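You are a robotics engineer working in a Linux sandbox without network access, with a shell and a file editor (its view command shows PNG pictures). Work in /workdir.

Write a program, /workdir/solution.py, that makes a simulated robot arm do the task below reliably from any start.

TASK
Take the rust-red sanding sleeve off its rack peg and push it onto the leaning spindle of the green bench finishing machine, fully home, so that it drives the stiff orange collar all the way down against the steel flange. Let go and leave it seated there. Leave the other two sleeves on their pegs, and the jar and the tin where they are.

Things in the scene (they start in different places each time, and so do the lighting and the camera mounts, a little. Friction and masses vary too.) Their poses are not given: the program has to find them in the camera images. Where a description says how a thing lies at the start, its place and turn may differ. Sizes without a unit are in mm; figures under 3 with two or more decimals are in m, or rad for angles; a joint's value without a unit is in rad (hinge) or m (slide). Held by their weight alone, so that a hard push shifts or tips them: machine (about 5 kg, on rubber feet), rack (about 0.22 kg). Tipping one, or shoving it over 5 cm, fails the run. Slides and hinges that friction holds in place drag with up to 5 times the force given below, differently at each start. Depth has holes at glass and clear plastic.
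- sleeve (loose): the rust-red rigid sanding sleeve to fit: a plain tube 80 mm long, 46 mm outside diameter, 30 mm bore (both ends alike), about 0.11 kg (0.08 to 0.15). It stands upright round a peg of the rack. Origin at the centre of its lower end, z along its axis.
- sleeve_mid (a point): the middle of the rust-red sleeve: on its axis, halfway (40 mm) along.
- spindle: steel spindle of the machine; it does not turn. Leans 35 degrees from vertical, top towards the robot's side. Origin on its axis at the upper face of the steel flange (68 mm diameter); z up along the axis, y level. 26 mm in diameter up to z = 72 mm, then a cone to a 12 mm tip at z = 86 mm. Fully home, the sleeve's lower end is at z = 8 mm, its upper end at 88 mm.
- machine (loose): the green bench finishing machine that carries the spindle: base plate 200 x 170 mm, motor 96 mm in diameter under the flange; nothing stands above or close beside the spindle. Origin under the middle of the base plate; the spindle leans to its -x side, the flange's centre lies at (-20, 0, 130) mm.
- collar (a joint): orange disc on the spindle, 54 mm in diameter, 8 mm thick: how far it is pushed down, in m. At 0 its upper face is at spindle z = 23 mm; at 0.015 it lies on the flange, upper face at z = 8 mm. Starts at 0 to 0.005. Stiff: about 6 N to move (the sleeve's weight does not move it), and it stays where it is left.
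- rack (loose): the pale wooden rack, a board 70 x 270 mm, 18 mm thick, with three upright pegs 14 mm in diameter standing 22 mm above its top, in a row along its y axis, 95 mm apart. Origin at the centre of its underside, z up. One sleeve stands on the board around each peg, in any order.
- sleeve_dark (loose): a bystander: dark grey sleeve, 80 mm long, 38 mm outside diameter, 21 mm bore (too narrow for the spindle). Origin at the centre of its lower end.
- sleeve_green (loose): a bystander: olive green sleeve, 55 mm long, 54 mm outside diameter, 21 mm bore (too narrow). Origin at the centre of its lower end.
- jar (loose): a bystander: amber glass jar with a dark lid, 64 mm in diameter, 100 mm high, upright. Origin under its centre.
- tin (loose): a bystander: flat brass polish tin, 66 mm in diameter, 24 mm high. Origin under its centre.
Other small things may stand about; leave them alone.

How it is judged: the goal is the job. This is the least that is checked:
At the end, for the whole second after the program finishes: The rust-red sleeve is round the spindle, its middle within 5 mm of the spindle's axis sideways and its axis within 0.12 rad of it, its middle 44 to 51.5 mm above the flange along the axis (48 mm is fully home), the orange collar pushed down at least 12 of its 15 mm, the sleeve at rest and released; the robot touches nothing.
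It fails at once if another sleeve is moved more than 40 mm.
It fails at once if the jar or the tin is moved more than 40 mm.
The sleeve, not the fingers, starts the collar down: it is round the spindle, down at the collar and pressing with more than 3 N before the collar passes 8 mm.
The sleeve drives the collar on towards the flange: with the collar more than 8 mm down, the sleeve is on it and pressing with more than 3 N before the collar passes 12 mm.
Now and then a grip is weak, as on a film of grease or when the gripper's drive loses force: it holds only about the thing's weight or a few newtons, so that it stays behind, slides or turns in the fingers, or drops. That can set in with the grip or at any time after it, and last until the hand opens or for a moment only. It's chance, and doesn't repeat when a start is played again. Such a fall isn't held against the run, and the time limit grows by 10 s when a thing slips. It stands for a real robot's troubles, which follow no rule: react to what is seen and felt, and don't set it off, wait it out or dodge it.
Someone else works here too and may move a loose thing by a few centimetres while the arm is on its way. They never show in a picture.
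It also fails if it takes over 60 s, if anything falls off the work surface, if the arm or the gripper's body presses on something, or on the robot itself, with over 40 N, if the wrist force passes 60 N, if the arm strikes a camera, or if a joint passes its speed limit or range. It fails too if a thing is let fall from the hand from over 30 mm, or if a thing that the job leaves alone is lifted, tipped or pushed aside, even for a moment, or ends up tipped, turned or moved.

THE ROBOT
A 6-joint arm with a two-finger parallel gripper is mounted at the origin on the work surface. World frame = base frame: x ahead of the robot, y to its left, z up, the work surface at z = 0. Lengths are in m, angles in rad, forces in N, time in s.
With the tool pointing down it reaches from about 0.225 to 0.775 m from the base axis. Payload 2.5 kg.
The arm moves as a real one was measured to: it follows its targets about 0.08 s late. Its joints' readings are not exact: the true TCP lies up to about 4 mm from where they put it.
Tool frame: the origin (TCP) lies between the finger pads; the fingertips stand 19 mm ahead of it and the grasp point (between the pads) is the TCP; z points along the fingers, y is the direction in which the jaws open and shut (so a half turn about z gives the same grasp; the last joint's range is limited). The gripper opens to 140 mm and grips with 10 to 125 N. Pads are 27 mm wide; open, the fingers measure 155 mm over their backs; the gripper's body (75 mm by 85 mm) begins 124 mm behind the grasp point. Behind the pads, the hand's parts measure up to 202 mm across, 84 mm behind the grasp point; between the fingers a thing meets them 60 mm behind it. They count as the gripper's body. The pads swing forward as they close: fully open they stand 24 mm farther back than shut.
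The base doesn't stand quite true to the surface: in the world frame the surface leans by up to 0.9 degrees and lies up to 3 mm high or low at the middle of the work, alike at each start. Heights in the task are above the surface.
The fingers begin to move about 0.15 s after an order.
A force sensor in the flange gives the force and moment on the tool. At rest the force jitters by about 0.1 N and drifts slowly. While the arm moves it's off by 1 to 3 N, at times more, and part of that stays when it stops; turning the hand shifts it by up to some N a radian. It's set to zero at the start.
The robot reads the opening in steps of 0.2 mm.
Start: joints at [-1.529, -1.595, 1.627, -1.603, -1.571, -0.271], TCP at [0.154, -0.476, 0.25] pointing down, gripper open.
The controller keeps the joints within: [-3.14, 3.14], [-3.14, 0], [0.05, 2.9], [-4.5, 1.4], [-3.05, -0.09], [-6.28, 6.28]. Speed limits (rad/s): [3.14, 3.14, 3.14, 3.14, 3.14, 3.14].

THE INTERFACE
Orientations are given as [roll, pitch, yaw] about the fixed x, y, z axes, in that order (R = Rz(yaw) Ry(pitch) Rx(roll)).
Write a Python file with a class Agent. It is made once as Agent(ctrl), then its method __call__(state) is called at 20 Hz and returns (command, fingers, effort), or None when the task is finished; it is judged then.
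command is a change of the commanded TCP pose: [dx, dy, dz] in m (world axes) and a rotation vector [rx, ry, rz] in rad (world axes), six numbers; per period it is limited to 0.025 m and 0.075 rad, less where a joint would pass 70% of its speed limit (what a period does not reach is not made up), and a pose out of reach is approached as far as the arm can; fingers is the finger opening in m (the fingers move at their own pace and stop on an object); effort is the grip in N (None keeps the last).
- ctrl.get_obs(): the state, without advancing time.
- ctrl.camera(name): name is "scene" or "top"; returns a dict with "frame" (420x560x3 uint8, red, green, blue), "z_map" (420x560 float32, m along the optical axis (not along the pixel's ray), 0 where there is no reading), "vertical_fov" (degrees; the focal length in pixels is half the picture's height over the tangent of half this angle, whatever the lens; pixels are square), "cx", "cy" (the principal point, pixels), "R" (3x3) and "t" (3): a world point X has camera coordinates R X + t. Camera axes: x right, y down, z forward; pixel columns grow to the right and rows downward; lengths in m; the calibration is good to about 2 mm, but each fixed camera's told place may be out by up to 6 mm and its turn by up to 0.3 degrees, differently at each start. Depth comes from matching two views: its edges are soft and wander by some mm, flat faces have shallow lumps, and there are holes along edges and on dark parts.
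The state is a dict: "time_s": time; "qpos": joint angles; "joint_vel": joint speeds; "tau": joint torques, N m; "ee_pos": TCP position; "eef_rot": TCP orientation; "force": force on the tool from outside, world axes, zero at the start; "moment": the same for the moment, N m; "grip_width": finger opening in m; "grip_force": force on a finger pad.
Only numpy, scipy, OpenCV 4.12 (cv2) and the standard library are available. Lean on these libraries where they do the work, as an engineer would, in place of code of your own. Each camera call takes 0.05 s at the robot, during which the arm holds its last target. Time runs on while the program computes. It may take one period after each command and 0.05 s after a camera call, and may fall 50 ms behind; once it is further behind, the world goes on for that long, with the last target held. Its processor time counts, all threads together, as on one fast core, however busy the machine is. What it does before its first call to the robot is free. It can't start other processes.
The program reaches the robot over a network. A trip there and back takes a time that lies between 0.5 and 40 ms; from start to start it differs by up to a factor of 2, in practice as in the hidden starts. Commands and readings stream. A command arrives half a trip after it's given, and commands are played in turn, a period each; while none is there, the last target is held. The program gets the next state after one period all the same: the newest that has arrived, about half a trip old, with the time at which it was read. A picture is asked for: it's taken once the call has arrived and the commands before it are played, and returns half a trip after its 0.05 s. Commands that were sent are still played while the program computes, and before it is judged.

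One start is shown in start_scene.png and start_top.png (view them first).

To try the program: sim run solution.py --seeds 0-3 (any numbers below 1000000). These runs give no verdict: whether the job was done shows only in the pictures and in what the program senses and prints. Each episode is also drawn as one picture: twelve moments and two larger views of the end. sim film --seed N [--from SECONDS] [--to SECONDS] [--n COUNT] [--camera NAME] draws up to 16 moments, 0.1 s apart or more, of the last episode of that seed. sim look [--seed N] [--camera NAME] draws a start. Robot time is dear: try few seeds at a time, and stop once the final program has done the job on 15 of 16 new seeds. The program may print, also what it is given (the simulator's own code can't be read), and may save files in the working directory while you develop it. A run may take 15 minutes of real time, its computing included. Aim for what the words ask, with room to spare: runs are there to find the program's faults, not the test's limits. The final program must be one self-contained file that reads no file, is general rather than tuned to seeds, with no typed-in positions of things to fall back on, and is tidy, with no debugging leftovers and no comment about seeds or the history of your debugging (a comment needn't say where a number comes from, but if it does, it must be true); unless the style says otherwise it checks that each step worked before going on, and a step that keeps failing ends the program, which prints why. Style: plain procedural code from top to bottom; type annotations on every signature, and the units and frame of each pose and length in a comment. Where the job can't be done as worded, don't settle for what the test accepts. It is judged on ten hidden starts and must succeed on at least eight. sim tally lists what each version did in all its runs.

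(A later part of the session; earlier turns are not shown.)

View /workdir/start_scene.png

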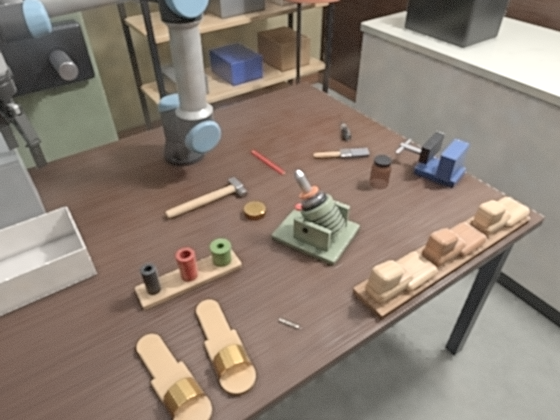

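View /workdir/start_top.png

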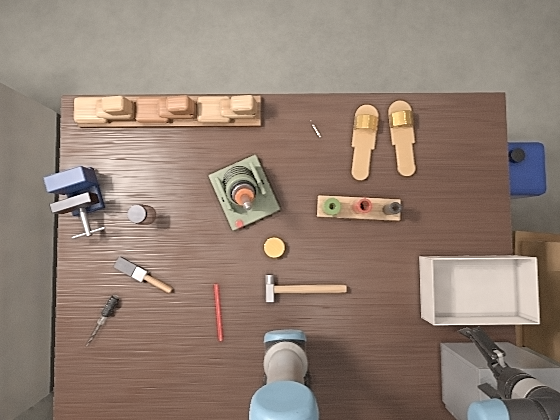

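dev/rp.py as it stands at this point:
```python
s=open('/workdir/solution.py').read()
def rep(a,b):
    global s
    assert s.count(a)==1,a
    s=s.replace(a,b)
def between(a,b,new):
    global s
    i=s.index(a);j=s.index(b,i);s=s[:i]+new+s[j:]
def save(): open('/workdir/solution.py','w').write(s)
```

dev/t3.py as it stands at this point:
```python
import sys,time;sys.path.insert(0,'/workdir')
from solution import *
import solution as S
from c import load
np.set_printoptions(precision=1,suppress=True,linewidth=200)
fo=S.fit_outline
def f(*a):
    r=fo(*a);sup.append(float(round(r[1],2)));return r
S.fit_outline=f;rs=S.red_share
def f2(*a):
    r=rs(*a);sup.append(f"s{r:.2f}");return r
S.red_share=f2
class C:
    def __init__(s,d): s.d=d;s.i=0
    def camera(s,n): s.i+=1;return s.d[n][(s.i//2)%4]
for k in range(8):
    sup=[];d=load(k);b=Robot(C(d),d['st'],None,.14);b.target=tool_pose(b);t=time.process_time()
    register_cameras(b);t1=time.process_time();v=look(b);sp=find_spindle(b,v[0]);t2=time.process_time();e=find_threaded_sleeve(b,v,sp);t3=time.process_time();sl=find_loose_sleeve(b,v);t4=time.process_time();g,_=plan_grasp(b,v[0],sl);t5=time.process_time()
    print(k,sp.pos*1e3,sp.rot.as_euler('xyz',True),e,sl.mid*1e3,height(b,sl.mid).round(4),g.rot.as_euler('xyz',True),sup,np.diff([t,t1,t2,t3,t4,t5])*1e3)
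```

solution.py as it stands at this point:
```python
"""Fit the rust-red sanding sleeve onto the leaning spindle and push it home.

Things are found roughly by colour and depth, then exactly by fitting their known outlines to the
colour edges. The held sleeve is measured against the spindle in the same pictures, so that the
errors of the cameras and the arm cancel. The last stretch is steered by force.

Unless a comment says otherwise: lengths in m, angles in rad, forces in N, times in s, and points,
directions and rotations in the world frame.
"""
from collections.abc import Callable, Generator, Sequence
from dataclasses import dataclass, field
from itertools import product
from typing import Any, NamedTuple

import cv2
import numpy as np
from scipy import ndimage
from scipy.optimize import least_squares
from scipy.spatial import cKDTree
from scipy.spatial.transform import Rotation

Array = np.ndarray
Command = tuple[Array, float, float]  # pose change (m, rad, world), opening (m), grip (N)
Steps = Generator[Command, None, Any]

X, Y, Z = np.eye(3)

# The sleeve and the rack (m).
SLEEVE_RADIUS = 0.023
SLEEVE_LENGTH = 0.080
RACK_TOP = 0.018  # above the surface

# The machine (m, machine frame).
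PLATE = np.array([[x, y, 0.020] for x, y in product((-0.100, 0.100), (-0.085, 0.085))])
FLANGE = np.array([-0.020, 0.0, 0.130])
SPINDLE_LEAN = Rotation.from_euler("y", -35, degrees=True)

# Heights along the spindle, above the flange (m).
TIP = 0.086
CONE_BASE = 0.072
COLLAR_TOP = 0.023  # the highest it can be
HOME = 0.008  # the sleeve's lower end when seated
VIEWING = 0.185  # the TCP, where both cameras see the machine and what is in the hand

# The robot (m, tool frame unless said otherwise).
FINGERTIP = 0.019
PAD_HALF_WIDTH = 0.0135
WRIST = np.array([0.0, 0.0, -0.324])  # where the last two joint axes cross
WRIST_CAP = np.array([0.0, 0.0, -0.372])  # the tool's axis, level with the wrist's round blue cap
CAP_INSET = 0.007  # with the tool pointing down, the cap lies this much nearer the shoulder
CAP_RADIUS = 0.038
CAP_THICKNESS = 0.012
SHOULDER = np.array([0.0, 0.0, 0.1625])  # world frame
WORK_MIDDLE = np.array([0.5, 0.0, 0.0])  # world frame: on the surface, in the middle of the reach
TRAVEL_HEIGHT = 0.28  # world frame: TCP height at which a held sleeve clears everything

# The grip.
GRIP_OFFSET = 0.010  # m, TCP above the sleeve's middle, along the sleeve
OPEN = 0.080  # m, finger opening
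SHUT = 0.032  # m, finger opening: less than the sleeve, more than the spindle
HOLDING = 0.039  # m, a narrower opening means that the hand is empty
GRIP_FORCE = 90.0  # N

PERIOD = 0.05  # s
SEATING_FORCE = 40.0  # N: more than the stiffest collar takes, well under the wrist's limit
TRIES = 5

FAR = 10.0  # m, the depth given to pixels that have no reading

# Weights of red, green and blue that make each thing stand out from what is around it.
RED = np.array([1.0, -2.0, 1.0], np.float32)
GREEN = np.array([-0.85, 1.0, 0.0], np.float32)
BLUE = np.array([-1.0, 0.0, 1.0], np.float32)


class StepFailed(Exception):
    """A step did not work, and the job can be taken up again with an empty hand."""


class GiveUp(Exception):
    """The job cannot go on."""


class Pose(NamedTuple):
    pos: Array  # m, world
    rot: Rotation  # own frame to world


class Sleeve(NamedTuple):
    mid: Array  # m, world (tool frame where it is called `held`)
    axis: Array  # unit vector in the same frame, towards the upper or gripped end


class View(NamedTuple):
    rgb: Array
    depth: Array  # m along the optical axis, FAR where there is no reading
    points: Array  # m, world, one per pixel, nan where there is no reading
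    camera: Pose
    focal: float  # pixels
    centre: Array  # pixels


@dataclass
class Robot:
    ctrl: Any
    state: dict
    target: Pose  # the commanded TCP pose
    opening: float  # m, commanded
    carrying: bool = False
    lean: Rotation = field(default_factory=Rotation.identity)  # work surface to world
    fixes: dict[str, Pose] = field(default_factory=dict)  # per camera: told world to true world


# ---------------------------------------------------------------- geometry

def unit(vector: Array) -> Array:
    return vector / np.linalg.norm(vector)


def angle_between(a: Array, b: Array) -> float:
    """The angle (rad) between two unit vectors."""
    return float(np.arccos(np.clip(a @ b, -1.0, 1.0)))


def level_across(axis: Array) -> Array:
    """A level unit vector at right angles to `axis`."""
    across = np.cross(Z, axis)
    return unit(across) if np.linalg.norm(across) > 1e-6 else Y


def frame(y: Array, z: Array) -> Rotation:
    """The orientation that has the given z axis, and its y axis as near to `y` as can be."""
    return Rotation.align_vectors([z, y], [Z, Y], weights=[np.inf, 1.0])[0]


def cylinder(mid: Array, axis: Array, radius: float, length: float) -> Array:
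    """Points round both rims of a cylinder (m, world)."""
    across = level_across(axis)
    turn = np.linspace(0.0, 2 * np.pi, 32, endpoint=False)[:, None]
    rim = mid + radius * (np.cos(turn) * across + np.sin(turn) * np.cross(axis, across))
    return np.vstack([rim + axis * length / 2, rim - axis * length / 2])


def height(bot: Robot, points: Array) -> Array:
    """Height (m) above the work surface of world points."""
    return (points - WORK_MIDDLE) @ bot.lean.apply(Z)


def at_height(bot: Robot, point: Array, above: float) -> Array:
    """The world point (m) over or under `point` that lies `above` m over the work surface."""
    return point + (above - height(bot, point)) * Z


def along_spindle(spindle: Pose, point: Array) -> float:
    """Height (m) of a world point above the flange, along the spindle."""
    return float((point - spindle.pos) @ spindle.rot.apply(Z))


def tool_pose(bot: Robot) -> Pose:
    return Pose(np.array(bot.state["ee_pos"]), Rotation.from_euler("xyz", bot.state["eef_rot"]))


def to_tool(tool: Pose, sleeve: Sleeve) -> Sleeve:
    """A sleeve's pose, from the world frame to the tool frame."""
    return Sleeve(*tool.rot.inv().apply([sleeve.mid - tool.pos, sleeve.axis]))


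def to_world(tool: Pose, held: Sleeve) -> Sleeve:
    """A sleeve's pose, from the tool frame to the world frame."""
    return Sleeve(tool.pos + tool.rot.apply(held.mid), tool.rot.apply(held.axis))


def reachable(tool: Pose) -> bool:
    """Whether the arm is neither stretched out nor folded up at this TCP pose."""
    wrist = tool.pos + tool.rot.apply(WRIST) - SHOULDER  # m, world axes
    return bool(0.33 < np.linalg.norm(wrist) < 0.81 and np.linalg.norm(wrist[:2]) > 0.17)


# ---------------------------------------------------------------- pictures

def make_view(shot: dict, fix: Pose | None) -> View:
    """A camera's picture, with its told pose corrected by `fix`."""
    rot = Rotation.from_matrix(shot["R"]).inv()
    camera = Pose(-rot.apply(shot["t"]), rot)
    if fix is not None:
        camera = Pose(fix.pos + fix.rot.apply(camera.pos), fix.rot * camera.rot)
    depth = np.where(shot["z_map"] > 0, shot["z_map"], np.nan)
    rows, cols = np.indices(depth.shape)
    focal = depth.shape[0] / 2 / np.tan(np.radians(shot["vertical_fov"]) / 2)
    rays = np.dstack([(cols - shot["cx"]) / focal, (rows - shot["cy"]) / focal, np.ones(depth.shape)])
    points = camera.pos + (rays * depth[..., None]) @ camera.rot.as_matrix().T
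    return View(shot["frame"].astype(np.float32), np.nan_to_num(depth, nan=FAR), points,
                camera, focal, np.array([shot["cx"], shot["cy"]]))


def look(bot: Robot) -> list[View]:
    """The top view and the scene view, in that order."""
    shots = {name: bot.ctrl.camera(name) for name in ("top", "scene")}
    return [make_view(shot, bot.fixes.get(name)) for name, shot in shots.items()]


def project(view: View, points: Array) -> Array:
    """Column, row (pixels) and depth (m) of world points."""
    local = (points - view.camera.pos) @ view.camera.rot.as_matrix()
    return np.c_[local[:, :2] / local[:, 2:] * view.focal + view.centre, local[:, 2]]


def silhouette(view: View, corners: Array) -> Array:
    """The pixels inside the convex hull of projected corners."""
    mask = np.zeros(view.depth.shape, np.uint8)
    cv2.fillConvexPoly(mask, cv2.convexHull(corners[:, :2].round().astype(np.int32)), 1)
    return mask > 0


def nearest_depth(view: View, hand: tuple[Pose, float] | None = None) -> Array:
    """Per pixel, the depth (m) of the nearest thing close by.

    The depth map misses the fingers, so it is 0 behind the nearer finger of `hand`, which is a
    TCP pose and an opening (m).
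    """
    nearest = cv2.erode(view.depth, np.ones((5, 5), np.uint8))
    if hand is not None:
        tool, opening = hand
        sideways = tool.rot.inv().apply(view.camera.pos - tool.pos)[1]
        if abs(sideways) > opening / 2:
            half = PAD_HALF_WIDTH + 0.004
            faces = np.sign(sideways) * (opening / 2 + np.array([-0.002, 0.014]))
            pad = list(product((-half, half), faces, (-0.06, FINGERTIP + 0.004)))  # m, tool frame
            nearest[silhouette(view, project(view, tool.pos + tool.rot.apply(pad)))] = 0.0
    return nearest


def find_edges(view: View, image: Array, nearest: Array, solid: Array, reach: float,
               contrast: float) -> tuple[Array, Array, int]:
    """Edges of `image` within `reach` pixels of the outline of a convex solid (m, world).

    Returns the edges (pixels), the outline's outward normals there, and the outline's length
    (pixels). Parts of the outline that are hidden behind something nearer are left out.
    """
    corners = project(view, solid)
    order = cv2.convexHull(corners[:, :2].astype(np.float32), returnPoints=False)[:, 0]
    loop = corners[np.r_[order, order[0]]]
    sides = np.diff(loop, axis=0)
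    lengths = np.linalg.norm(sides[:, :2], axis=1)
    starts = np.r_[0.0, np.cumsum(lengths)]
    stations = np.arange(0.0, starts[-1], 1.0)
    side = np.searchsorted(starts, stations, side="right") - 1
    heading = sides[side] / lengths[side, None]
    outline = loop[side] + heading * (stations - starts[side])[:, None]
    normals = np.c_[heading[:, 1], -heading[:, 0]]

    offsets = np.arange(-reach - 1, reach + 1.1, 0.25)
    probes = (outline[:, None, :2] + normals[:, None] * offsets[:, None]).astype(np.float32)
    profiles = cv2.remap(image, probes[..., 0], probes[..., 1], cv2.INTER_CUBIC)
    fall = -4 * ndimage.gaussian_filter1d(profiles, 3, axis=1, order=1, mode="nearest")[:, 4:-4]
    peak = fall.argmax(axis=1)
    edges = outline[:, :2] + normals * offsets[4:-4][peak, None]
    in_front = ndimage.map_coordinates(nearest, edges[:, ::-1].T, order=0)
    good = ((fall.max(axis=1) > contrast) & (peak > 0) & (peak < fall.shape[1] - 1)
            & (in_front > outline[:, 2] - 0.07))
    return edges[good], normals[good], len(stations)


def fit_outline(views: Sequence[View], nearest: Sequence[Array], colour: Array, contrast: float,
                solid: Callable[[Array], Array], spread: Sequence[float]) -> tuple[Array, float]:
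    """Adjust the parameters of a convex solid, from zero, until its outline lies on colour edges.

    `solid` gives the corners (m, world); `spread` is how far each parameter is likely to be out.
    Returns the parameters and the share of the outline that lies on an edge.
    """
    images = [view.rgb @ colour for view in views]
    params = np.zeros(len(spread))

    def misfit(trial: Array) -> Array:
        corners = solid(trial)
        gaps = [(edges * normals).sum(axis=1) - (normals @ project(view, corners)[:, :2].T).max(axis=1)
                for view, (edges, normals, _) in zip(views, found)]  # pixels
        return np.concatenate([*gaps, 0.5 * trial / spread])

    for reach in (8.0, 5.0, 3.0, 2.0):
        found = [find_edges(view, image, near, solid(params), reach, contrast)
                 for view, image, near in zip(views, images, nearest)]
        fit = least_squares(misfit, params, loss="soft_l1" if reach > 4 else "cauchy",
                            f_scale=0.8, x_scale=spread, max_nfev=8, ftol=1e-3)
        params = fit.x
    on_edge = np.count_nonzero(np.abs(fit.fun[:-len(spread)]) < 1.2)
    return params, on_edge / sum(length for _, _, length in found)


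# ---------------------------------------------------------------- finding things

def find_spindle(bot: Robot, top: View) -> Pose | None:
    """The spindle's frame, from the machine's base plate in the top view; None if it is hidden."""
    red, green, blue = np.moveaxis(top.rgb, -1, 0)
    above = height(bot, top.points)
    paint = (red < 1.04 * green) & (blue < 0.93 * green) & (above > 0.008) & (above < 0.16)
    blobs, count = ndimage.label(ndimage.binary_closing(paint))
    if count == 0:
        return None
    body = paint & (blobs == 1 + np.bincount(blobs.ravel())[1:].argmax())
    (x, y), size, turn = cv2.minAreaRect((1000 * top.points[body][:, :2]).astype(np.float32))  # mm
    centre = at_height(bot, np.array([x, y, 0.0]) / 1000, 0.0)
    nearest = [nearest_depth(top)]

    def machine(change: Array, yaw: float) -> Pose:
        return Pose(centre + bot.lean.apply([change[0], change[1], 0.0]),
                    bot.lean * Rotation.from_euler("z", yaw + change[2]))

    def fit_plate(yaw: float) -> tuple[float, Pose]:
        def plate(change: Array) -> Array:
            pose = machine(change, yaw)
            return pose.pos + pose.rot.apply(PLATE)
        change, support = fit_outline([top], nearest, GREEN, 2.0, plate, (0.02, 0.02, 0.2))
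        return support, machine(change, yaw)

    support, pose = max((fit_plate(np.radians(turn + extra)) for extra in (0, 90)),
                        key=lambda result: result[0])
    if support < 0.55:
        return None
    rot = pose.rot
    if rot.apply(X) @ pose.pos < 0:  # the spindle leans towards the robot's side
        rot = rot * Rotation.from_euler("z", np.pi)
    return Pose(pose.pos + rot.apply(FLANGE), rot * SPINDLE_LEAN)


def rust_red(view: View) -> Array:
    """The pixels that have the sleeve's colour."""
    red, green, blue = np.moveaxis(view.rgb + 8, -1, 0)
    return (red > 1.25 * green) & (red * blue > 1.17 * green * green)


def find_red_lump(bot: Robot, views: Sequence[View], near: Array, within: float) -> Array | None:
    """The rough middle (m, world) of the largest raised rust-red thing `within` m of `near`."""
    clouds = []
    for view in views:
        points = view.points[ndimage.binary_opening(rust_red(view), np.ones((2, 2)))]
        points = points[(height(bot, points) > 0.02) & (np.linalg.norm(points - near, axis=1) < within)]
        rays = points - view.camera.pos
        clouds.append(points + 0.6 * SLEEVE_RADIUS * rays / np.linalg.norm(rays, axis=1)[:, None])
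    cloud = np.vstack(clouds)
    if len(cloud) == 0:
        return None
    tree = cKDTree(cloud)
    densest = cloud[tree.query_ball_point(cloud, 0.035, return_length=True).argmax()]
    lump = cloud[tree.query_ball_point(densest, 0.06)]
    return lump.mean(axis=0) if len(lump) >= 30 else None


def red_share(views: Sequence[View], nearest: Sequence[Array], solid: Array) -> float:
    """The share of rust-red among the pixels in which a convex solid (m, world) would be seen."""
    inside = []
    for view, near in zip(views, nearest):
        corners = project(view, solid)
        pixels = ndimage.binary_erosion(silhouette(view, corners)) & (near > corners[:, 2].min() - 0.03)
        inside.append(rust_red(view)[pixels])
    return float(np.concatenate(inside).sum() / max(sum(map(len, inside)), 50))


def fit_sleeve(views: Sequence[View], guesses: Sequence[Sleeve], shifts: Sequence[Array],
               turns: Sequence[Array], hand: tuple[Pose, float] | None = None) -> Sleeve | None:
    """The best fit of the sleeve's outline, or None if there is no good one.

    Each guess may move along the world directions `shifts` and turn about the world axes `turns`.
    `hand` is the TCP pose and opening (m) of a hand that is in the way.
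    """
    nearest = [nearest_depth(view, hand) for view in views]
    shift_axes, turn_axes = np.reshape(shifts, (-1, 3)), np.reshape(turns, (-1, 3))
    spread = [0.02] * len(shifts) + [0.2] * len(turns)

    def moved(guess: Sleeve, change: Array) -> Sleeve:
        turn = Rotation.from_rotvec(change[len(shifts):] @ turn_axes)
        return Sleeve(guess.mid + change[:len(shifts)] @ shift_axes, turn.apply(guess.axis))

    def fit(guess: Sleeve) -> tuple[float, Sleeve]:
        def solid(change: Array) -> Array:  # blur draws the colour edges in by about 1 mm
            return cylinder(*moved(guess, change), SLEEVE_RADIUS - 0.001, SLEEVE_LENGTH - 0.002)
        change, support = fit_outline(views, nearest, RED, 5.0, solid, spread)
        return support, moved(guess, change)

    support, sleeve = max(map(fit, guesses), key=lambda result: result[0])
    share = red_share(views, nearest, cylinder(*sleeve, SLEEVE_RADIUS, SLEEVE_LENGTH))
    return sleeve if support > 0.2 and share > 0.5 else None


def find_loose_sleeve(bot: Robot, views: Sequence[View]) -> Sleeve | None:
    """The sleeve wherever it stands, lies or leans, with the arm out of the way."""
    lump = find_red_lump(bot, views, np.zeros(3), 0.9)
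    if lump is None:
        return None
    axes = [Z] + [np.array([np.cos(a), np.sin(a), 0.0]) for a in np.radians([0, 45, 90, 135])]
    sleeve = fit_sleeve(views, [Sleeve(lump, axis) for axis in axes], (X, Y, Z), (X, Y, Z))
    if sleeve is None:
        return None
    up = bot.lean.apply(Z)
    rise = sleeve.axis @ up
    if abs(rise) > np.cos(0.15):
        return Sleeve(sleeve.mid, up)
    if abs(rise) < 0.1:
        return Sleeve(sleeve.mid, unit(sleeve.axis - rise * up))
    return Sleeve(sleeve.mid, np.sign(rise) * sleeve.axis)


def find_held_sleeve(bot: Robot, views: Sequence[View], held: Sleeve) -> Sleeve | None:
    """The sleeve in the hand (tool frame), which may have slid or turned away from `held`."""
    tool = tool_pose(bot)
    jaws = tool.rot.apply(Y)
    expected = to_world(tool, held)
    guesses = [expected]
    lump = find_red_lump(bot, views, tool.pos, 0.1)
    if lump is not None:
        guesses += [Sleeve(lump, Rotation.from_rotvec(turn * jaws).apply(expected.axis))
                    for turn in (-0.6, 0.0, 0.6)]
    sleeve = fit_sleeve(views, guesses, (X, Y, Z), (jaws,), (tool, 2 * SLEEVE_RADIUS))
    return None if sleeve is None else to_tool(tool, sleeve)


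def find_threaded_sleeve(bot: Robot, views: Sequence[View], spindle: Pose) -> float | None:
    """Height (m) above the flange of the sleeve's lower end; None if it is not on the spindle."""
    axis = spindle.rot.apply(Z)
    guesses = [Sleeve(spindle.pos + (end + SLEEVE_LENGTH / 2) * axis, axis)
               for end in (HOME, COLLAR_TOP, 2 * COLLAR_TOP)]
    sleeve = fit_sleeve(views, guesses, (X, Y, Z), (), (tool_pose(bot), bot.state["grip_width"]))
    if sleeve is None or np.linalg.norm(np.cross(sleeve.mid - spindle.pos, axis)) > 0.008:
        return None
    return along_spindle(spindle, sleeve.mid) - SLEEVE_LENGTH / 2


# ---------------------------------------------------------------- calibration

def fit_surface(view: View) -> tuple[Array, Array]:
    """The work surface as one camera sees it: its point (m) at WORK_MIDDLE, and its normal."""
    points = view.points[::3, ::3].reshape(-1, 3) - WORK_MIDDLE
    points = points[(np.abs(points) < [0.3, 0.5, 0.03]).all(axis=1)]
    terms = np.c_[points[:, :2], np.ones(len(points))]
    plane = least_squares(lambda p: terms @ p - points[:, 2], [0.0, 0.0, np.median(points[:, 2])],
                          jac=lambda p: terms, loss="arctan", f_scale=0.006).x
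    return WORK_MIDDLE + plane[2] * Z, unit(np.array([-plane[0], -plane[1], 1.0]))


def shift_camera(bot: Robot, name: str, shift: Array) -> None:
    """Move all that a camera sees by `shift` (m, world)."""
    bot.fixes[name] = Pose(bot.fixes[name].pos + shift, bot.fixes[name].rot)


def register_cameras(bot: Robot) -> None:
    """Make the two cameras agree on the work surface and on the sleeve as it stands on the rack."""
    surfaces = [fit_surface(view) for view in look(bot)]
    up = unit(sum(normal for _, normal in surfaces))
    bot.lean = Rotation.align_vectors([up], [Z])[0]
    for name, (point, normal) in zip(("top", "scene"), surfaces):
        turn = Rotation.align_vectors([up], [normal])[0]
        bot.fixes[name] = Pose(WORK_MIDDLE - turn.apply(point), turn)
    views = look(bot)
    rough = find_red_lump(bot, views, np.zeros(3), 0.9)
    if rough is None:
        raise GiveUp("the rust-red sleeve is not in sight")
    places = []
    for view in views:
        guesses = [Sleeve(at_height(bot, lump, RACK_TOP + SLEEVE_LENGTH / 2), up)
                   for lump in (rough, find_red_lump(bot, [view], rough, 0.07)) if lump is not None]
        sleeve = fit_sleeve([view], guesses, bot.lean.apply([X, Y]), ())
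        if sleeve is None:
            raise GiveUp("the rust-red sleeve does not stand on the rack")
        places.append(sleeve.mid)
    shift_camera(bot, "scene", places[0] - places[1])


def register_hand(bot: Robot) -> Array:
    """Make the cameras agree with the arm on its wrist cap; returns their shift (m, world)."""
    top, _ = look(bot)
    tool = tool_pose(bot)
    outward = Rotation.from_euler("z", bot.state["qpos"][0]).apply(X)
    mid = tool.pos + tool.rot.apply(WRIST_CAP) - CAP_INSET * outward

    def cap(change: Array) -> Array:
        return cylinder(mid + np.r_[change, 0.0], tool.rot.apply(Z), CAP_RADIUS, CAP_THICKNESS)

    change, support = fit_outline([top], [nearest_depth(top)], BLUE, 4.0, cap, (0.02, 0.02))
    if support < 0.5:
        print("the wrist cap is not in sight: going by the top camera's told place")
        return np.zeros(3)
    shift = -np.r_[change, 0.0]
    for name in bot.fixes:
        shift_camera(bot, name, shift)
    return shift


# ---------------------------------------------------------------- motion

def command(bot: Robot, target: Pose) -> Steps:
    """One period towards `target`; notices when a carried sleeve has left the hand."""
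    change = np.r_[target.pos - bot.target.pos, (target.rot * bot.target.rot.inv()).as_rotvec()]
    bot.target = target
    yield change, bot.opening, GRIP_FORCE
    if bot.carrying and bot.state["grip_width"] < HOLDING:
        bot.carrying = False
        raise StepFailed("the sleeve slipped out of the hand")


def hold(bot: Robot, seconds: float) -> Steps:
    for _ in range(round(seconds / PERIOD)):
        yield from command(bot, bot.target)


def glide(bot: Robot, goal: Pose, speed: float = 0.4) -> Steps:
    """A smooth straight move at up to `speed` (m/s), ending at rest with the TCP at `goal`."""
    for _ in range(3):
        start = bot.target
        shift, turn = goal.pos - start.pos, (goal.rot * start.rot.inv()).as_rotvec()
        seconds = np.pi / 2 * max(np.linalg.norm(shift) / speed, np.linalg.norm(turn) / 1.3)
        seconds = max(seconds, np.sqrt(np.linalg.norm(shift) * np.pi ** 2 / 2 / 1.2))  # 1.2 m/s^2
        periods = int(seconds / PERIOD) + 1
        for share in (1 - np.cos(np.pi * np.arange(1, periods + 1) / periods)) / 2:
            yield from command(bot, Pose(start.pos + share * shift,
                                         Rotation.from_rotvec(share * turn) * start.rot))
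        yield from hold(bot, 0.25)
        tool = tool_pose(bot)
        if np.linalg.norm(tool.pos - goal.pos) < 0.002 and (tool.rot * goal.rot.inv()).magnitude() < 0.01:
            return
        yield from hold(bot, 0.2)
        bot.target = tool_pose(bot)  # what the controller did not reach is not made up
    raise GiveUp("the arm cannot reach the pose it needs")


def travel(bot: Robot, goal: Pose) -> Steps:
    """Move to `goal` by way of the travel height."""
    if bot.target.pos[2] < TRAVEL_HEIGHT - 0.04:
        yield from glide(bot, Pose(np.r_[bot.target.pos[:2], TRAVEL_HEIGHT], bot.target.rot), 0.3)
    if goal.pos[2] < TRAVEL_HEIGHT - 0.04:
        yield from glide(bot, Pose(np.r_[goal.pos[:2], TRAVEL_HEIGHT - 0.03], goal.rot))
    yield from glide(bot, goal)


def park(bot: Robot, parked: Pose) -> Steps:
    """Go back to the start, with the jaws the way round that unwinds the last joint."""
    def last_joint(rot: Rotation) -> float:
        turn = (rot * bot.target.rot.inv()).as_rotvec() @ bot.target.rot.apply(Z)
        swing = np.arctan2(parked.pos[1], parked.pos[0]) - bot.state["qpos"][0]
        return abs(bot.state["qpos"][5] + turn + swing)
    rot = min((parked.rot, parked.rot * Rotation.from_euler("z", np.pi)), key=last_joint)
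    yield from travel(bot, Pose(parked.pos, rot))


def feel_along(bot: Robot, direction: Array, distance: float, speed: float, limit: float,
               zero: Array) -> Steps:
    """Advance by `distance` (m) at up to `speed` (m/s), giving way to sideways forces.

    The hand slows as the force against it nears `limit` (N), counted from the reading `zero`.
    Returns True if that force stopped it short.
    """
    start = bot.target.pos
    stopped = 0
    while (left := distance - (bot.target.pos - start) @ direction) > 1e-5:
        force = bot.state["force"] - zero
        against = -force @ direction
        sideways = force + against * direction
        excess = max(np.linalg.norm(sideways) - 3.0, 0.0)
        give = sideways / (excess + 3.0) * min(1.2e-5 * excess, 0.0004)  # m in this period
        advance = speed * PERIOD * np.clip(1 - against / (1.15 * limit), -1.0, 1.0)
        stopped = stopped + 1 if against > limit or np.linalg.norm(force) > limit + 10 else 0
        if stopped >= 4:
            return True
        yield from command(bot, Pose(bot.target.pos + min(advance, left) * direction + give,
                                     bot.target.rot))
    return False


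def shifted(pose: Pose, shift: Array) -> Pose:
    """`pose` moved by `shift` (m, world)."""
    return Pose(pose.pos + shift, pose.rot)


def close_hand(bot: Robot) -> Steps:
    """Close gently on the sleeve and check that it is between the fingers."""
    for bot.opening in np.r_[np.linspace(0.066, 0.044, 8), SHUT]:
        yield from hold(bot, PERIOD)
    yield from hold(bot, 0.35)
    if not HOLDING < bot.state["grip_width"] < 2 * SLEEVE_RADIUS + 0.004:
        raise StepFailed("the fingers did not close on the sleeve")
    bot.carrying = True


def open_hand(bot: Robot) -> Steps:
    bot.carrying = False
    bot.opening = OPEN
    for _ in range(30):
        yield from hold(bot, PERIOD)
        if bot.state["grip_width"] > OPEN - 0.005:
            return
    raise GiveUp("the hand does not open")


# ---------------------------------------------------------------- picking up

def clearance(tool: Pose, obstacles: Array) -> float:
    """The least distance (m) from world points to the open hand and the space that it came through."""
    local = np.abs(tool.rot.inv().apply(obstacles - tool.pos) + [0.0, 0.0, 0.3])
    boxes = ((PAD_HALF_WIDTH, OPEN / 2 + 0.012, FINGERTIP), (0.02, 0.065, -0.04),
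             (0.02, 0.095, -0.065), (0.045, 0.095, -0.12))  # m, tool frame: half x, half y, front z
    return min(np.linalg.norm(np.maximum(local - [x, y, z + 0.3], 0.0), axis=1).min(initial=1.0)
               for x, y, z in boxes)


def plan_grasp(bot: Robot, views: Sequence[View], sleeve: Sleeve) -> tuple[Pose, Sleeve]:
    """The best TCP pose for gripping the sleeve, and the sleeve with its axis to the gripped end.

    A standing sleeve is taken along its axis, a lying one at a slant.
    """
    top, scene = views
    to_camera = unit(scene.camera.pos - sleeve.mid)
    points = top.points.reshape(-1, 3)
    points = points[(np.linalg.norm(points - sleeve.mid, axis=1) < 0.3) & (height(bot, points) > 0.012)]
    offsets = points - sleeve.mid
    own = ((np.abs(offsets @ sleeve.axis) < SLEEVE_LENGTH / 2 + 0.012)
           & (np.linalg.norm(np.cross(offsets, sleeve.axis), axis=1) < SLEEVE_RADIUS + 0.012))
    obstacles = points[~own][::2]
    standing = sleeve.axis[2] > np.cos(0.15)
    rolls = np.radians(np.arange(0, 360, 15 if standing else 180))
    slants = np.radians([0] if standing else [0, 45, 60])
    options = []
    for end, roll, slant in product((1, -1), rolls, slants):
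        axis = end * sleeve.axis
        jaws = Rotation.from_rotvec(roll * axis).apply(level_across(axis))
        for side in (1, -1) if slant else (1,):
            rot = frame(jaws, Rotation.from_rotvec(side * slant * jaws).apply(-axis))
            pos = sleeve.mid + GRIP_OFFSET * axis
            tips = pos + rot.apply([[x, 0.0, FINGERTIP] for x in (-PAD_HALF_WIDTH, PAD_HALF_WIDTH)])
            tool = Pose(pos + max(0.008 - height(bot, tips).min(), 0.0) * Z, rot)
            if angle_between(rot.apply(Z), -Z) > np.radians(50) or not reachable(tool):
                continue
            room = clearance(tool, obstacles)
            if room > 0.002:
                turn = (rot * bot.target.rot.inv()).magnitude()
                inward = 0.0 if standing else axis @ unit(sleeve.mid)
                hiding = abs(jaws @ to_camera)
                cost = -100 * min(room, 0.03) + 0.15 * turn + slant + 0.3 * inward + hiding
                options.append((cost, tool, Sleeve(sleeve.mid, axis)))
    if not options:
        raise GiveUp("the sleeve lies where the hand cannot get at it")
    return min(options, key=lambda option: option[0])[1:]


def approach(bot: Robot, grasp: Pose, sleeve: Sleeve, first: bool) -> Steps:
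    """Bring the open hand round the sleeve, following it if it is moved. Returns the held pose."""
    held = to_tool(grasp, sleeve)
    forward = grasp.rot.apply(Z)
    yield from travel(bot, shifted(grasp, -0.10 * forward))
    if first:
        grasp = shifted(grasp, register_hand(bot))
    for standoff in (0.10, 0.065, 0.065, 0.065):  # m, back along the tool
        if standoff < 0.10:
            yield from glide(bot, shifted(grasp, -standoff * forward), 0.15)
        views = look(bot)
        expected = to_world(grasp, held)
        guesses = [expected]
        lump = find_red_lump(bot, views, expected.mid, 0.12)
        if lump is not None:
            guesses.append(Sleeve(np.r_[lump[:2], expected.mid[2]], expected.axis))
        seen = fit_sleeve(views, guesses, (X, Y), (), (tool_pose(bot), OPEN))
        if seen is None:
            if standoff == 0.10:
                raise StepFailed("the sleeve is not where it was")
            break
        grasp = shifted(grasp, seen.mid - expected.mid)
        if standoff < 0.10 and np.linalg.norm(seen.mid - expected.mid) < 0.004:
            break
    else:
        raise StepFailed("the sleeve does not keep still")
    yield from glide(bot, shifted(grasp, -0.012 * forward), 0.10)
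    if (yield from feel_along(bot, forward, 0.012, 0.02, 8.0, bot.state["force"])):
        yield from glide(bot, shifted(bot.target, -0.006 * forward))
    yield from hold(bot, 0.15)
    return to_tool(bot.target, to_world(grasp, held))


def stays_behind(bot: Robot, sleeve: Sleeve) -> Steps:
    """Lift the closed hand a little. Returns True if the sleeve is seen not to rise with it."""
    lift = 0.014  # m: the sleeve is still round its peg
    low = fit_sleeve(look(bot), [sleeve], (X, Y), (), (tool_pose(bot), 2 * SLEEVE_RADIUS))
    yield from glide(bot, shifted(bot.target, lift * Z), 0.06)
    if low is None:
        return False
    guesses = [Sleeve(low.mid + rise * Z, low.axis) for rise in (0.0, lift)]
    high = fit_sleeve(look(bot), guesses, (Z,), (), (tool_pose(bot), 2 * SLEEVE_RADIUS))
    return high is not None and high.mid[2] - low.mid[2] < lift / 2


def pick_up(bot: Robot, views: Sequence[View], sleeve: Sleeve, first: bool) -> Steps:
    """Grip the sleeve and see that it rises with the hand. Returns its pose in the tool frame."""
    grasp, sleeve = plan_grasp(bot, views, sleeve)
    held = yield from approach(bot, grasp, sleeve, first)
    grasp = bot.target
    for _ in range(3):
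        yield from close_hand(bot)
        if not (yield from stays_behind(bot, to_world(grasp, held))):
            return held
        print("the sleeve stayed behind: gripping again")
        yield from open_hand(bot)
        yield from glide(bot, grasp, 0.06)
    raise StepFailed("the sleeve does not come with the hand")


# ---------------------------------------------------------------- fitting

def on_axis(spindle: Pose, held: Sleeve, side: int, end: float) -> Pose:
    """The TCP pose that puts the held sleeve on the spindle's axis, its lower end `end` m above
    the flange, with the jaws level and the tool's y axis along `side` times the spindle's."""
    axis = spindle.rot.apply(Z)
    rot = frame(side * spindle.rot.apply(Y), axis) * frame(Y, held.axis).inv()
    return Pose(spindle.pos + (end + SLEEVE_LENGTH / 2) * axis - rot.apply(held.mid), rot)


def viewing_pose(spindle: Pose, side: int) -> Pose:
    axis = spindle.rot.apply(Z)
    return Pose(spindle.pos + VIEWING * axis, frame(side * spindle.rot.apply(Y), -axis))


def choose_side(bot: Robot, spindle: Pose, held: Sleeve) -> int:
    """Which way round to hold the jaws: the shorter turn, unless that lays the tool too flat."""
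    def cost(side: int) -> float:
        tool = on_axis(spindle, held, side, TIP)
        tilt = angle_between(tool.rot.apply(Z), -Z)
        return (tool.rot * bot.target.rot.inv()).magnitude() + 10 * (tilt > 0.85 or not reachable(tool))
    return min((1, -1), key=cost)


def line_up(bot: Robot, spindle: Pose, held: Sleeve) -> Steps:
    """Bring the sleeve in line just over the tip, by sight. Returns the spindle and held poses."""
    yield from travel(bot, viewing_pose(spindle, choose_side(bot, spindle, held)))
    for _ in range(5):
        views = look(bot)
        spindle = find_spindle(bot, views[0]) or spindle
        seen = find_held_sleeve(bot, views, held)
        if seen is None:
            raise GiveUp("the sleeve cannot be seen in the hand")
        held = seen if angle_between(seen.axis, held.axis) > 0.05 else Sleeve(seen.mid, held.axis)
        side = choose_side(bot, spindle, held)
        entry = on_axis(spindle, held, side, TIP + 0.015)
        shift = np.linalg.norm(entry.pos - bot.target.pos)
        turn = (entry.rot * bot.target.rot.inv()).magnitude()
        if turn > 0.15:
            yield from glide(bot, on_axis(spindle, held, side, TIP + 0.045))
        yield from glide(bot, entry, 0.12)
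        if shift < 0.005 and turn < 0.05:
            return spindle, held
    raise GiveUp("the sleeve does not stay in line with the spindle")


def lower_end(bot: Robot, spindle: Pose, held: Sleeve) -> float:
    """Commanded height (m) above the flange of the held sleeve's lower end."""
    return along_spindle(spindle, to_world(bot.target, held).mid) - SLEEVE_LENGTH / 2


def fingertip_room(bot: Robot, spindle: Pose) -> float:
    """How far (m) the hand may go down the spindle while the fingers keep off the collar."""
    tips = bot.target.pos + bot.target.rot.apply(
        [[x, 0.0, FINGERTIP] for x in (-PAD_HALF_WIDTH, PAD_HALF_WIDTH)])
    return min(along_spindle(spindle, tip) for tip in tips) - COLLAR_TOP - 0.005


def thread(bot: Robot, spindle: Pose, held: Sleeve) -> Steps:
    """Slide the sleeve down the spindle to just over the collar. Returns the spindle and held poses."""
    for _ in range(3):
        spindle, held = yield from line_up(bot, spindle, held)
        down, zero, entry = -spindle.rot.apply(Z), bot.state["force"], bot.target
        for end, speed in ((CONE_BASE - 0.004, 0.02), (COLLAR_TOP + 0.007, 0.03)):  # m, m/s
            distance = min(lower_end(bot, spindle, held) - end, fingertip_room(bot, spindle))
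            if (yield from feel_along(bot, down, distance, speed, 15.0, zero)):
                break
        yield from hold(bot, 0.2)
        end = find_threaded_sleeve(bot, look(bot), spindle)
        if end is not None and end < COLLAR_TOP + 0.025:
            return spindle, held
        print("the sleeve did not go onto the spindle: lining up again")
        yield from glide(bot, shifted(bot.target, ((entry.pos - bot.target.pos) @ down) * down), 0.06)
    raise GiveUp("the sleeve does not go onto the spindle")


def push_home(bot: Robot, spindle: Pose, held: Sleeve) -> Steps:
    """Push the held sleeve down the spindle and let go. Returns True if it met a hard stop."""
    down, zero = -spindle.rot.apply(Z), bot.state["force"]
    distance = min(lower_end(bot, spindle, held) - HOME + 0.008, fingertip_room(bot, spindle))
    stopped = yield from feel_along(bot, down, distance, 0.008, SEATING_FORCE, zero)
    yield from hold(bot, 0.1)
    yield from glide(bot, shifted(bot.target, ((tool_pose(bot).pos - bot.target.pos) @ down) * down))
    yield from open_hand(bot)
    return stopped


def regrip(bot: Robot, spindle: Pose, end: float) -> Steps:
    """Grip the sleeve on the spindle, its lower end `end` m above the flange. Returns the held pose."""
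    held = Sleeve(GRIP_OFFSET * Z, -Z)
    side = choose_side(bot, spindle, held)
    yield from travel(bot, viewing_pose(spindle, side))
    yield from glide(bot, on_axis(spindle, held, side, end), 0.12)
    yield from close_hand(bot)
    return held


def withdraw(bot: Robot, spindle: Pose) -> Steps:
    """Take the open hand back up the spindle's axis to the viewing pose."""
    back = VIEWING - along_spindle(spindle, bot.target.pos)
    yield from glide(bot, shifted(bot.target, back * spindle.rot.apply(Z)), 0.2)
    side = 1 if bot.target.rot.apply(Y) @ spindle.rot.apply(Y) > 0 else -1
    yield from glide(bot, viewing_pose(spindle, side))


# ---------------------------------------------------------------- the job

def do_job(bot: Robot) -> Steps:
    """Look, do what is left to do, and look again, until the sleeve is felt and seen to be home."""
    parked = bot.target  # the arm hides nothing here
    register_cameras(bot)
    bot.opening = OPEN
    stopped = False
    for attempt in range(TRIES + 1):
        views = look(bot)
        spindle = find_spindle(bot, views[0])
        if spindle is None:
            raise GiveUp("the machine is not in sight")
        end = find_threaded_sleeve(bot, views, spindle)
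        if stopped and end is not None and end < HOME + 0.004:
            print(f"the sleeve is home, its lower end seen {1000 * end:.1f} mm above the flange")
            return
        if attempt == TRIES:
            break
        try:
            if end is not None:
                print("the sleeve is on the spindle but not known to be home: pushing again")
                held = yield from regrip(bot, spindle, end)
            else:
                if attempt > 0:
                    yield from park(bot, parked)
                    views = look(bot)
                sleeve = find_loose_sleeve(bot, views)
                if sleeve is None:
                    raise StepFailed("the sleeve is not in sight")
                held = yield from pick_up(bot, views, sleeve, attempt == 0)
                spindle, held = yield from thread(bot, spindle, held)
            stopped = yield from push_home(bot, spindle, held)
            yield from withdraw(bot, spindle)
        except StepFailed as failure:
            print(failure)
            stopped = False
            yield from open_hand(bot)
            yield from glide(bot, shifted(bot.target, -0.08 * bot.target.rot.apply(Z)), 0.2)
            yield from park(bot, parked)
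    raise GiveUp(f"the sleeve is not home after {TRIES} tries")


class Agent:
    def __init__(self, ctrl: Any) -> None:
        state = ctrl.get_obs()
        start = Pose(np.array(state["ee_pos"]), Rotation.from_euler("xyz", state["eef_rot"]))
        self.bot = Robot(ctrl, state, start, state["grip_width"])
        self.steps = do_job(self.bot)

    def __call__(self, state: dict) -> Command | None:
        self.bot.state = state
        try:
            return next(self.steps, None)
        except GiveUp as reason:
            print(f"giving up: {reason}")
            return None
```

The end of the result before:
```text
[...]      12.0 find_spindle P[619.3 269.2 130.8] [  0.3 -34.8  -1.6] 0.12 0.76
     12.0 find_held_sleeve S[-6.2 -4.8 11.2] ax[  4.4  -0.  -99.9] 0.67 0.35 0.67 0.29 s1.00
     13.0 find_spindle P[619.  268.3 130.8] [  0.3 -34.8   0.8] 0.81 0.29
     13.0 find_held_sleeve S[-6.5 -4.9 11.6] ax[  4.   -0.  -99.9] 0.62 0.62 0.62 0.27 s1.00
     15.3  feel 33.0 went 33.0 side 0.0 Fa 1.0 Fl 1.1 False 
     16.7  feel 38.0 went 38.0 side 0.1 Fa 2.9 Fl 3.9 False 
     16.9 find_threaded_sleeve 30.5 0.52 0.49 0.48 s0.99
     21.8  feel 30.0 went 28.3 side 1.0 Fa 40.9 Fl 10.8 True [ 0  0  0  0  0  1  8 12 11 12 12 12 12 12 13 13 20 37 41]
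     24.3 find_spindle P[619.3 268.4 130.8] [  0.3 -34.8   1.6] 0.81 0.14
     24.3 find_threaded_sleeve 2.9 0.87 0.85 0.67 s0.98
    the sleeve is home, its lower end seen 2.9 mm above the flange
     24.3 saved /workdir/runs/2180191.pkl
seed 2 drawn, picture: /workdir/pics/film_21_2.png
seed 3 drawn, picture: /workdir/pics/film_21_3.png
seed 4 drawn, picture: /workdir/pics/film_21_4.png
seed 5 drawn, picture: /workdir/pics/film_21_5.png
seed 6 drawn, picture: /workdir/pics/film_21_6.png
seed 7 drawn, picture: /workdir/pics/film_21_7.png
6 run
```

```bash
cd /workdir/dev; cat > ed3.py <<'E'
from rp import *
between("def find_edges(","# ------",'''def find_edges(view: View, image: Array, nearest: Array, solid: Array, reach: float,
               contrast: float) -> Edges:
    """Edges of `image` within `reach` pixels of the outline of a convex solid (corners: m, world).

    Parts of the outline that are hidden behind something nearer are left out.
    """
    corners = project(view, solid)
    order = cv2.convexHull(corners[:, :2].astype(np.float32), returnPoints=False)[:, 0]
    loop = np.r_[order, order[0]]
    sides = np.diff(corners[loop, :2], axis=0)
    lengths = np.linalg.norm(sides, axis=1)
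    starts = np.r_[0.0, np.cumsum(lengths)]
    stations = np.arange(0.0, starts[-1], 1.0)
    side = np.searchsorted(starts, stations, side="right") - 1
    share = ((stations - starts[side]) / lengths[side])[:, None]
    blend = (1 - share) * np.eye(len(solid))[loop[side]] + share * np.eye(len(solid))[loop[side + 1]]
    outline = blend @ corners
    normals = np.c_[sides[side, 1], -sides[side, 0]] / lengths[side, None]

    offsets = np.arange(-reach - 1, reach + 1.1, 0.25)
    probes = (outline[:, None, :2] + normals[:, None] * offsets[:, None]).astype(np.float32)
    profiles = cv2.remap(image, probes[..., 0], probes[..., 1], cv2.INTER_CUBIC)
    fall = -4 * ndimage.gaussian_filter1d(profiles, 3, axis=1, order=1, mode="nearest")[:, 4:-4]
    peak = fall.argmax(axis=1)
    pixels = outline[:, :2] + normals * offsets[4:-4][peak, None]
    in_front = ndimage.map_coordinates(nearest, pixels[:, ::-1].T, order=0)
    good = ((fall.max(axis=1) > contrast) & (peak > 0) & (peak < fall.shape[1] - 1)
            & (in_front > outline[:, 2] - 0.07))
    return Edges(pixels[good], normals[good], blend[good], len(stations))


def fit_outline(views: Sequence[View], nearest: Sequence[Array], colour: Array, contrast: float,
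                solid: Callable[[Array], Array], spread: Sequence[float]) -> tuple[Array, float]:
    """Adjust the parameters of a convex solid, from zero, until its outline lies on colour edges.

    `solid` gives the corners (m, world); `spread` is how far each parameter is likely to be out.
    Returns the parameters and the share of the outline that lies on an edge.
    """
    images = [view.rgb @ colour for view in views]
    params = np.zeros(len(spread))

    def misfit(trial: Array) -> Array:
        corners = solid(trial)
        gaps = [((edges.pixels - edges.blend @ project(view, corners)[:, :2]) * edges.normals).sum(axis=1)
                for view, edges in zip(views, found)]  # pixels
        return np.concatenate([*gaps, 0.5 * trial / spread])

    for reach in (8.0, 5.0, 3.0, 2.0):
        found = [find_edges(view, image, near, solid(params), reach, contrast)
                 for view, image, near in zip(views, images, nearest)]
        fit = least_squares(misfit, params, loss="soft_l1" if reach > 4 else "cauchy",
                            f_scale=0.8, x_scale=spread, max_nfev=8, ftol=1e-3)
        params = fit.x
    on_edge = np.count_nonzero(np.abs(fit.fun[:-len(spread)]) < 1.2)
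    return params, on_edge / sum(edges.sought for edges in found)


''')
rep('''@dataclass
class Robot''','''class Edges(NamedTuple):
    pixels: Array  # where each edge was found (column, row)
    normals: Array  # the outline's outward direction there, in the picture
    blend: Array  # the matching point of the outline, as weights of the solid's corners
    sought: int  # at how many places an edge was sought


@dataclass
class Robot''')
between("    def moved(guess","    support, sleeve = max(",'''    def fit(guess: Sleeve) -> tuple[float, Sleeve]:
        # Blur draws the colour edges in by about 1 mm.
        shape = cylinder(np.zeros(3), guess.axis, SLEEVE_RADIUS - 0.001, SLEEVE_LENGTH - 0.002)

        def placed(change: Array) -> Pose:
            return Pose(guess.mid + change[:len(shifts)] @ shift_axes,
                        Rotation.from_rotvec(change[len(shifts):] @ turn_axes))

        change, support = fit_outline(views, nearest, RED, 5.0,
                                      lambda trial: transform(placed(trial), shape), spread)
        pose = placed(change)
        return support, Sleeve(pose.pos, pose.rot.apply(guess.axis))

''')
rep('''def level_across(''','''def transform(pose: Pose, points: Any) -> Array:
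    """Points (m) given in the frame `pose`, in the world frame."""
    return pose.pos + pose.rot.apply(points)


def level_across(''')
rep('''        def plate(change: Array) -> Array:
            pose = machine(change, yaw)
            return pose.pos + pose.rot.apply(PLATE)
        change, support = fit_outline([top], nearest, GREEN, 2.0, plate, (0.02, 0.02, 0.2))
''','''        change, support = fit_outline([top], nearest, GREEN, 2.0,
                                      lambda trial: transform(machine(trial, yaw), PLATE), (0.02, 0.02, 0.2))
''')
rep("GRIP_OFFSET = 0.010","GRIP_OFFSET = 0.014")
rep("- HOME + 0.008,","- HOME + 0.012,")
save()
E
python3 ed3.py; OMP_NUM_THREADS=1 python3 t3.py; cat > t5.py <<'E'
import sys,pickle,glob;sys.path.insert(0,'/workdir')
from solution import *
import solution as S
np.set_printoptions(precision=1,suppress=True,linewidth=200)
for fn in sorted(glob.glob('/workdir/runs/*.pkl')):
    log,sh=pickle.load(open(fn,'rb'));print(fn)
    for i,(t,vs,gs,shf,tu,h,r) in enumerate(sh):
        if float(t)<11: continue
        vs=[View(v[0].astype(np.float32),v[1].astype(np.float32),None,Pose(*v[3]),*v[4:]) for v in vs];h=(Pose(*h[0]),h[1])
        v=vs[0];rows,cols=np.indices(v.depth.shape);z=np.where(v.depth<9,v.depth,np.nan)
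        v=v._replace(points=v.camera.pos+(np.dstack([(cols-v.centre[0])/v.focal,(rows-v.centre[1])/v.focal,z*0+1])*z[...,None])@v.camera.rot.as_matrix().T)
        b=Robot(None,None,None,0);b.lean=Rotation.align_vectors([sh[0][2][0][1]],[Z])[0];sp=find_spindle(b,v)
        n=fit_sleeve(vs,[Sleeve(*g) for g in gs],shf,tu,h);q=to_tool(h[0],n);o=to_tool(h[0],Sleeve(*r))
        print(' ',i,t,sp.pos*1e3,sp.rot.as_euler('xyz',True)[2].round(2),'held',q.mid*1e3,q.axis*100,'old',o.mid*1e3,'inspindle',sp.rot.inv().apply(n.mid-sp.pos)*1e3)
E
python3 t5.py
```

```text
/workdir/runs/2179682.pkl
  8  11.2 [562.6 129.4 130. ] 13.0 held [0.5 3.1 9. ] [  -0.2    0.  -100. ] old [0.7 3.3 9. ] inspindle [ 10.7 -25.3 167.9]
  9  12.2 [562.7 129.3 130. ] 13.15 held [0.7 3.2 9.6] [  -1.1    0.  -100. ] old [0.9 3.5 9.7] inspindle [ -0.3  -0.2 140.3]
  10  16.1 [562.5 129.3 130. ] 13.09 held [-0.   3.4 10. ] [   0.1    0.  -100. ] old [-0.1  3.4  9.9] inspindle [ 0.9  0.1 69.5]
  11  22.6 [562.8 129.4 130. ] 13.04 held [  2.5   0.8 141. ] [  -0.     0.2 -100. ] old [  2.6   0.9 141. ] inspindle [-2.6  0.9 44.1]
/workdir/runs/2179698.pkl
  8  11.9 [602.1 160.  130. ] 1.7 held [-3.9 -1.6  7.1] [  5.7   0.  -99.8] old [-4.3 -1.8  7.3] inspindle [  0.6   3.3 174.5]
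  9  12.8 [602. 160. 130.] 1.7 held [-3.7 -1.2  6.8] [  5.9   0.  -99.8] old [-3.9 -1.2  6.9] inspindle [  0.4  -0.2 141.3]
  10  16.6 [601.9 160.  130. ] 1.69 held [-3.9 -1.9  7.1] [  -0.1    0.  -100. ] old [-3.9 -2.   7. ] inspindle [-0.2  0.6 69.7]
  11  23.0 [602.2 160.  130. ] 1.67 held [ -2.3  -0.6 139.3] [   0.   -0. -100.] old [ -2.4  -0.7 139.2] inspindle [-2.5  0.5 45.8]
/workdir/runs/2179704.pkl
  8  12.0 [496.5 115.5 130.9] -5.48 held [-6.1 -3.6  8.7] [   0.8    0.  -100. ] old [-5.7 -3.4  8. ] inspindle [  1.7   5.6 170.6]
  9  13.0 [496.5 115.5 130.9] -5.48 held [-5.3 -3.4  8.5] [  5.    0.  -99.9] old [-4.8 -3.2  8.3] inspindle [  0.5  -0.3 140.2]
  10  13.7 [496.5 115.5 130.9] -5.44 held [-2.7 -2.6  7.4] [ 11.1   0.  -99.4] old [-3.2 -2.7  7.6] inspindle [  2.1   0.4 141.7]
  11  17.6 [496.3 115.6 130.9] -5.46 held [-3.9 -3.6  8. ] [  8.3   0.  -99.7] old [-4.  -3.6  8. ] inspindle [-0.2  0.6 69. ]
  12  23.8 [496.6 115.5 130.9] -5.45 held [ -1.5  -0.6 138.3] [   0.     0.1 -100. ] old [ -1.5  -0.6 138.4] inspindle [-1.1  0.4 46.4]
/workdir/runs/2179780.pkl
  8  11.8 [593.1 148.2 130. ] -5.98 held [-3.6 -5.2 10.8] [   2.    0. -100.] old [-4.  -5.5 11.3] inspindle [ -3.1   2.9 173.5]
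  9  12.8 [593.1 148.2 130. ] -5.91 held [-3.3 -4.7 10.7] [  5.4   0.  -99.9] old [-3.4 -4.5 10.5] inspindle [  0.4  -1.2 141.5]
  10  13.4 [593.1 148.2 130. ] -6.0 held [-4.9 -5.  10.8] [  -1.    0. -100.] old [-5.  -4.9 11. ] inspindle [ -2.   -0.9 140.4]
  11  14.1 [593.1 148.2 130. ] -6.01 held [-4.  -4.3 10.7] [  4.1   0.  -99.9] old [-4.4 -4.6 11.5] inspindle [  1.1   1.1 141. ]
  12  18.1 [593.  148.4 130. ] -5.97 held [-2.8 -4.7 11.9] [  -0.5   -0.  -100. ] old [-2.7 -4.7 11.9] inspindle [ 1.2 -0.4 69.4]
  13  25.1 [593.  148.2 130. ] -5.92 held [ -2.9   0.4 140. ] [  -0.     0.1 -100. ] old [ -3.1   0.4 140.1] inspindle [-2.9 -0.8 45. ]
/workdir/runs/2180140.pkl
  8  12.4 [534.4 235.1 130.4] 5.28 held [-8.4 -6.2 10.9] [  -0.6   -0.  -100. ] old [-8.4 -6.4 11. ] inspindle [ -7.4   3.6 173.2]
  9  13.4 [534.4 235.  130.4] 5.21 held [-8.1 -6.1 10.9] [   2.9   -0.  -100. ] old [-8.4 -6.1 11.1] inspindle [  0.2  -0.2 141. ]
  10  17.3 [534.5 234.9 130.4] 5.33 held [-9.  -7.3 12.8] [  -0.1   -0.1 -100. ] old [-9.  -7.3 12.8] inspindle [-1.5  2.2 68.2]
  11  24.5 [535.2 235.  130.4] 5.22 held [ -2.6  -1.8 141.7] [   0.     1.1 -100. ] old [ -2.5  -1.8 141.7] inspindle [-3.3  1.8 43.7]
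/workdir/runs/2180191.pkl
  8  12.0 [619.1 268.6 130.8] -0.1 held [-5.6 -4.3 11.1] [  5.7  -0.  -99.8] old [-6.2 -4.8 11.2] inspindle [ -1.2   1.9 170.6]
  9  13.0 [619.2 268.5 130.8] -0.18 held [-6.6 -5.  11.5] [  4.   -0.  -99.9] old [-6.5 -4.9 11.6] inspindle [ -0.5   2.9 140.4]
  10  16.9 [619.2 268.7 130.8] -0.13 held [-5.5 -5.2 11.6] [  -0.    -0.1 -100. ] old [-0.8 -1.9 11.1] inspindle [ 0.8 -0.2 70.1]
  11  24.3 [619.4 268.5 130.8] -0.12 held [  0.1  -2.2 142.3] [   0.     0.8 -100. ] old [  0.   -2.2 142.3] inspindle [-0.2  1.5 43. ]
Traceback (most recent call last):
  File "/workdir/dev/t3.py", line 18, in <module>
    register_cameras(b);t1=time.process_time();v=look(b);sp=find_spindle(b,v[0]);t2=time.process_time();e=find_threaded_sleeve(b,v,sp);t3=time.process_time();sl=find_loose_sleeve(b,v);t4=time.process_time();g,_=plan_grasp(b,v[0],sl);t5=time.process_time()
                                                                                                                                                                                                                   ~~~~~~~~~~^^^^^^^^^^^
  File "/workdir/solution.py", line 622, in plan_grasp
    top, scene = views
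    ^^^^^^^^^^
ValueError: too many values to unpack (expected 2)
```

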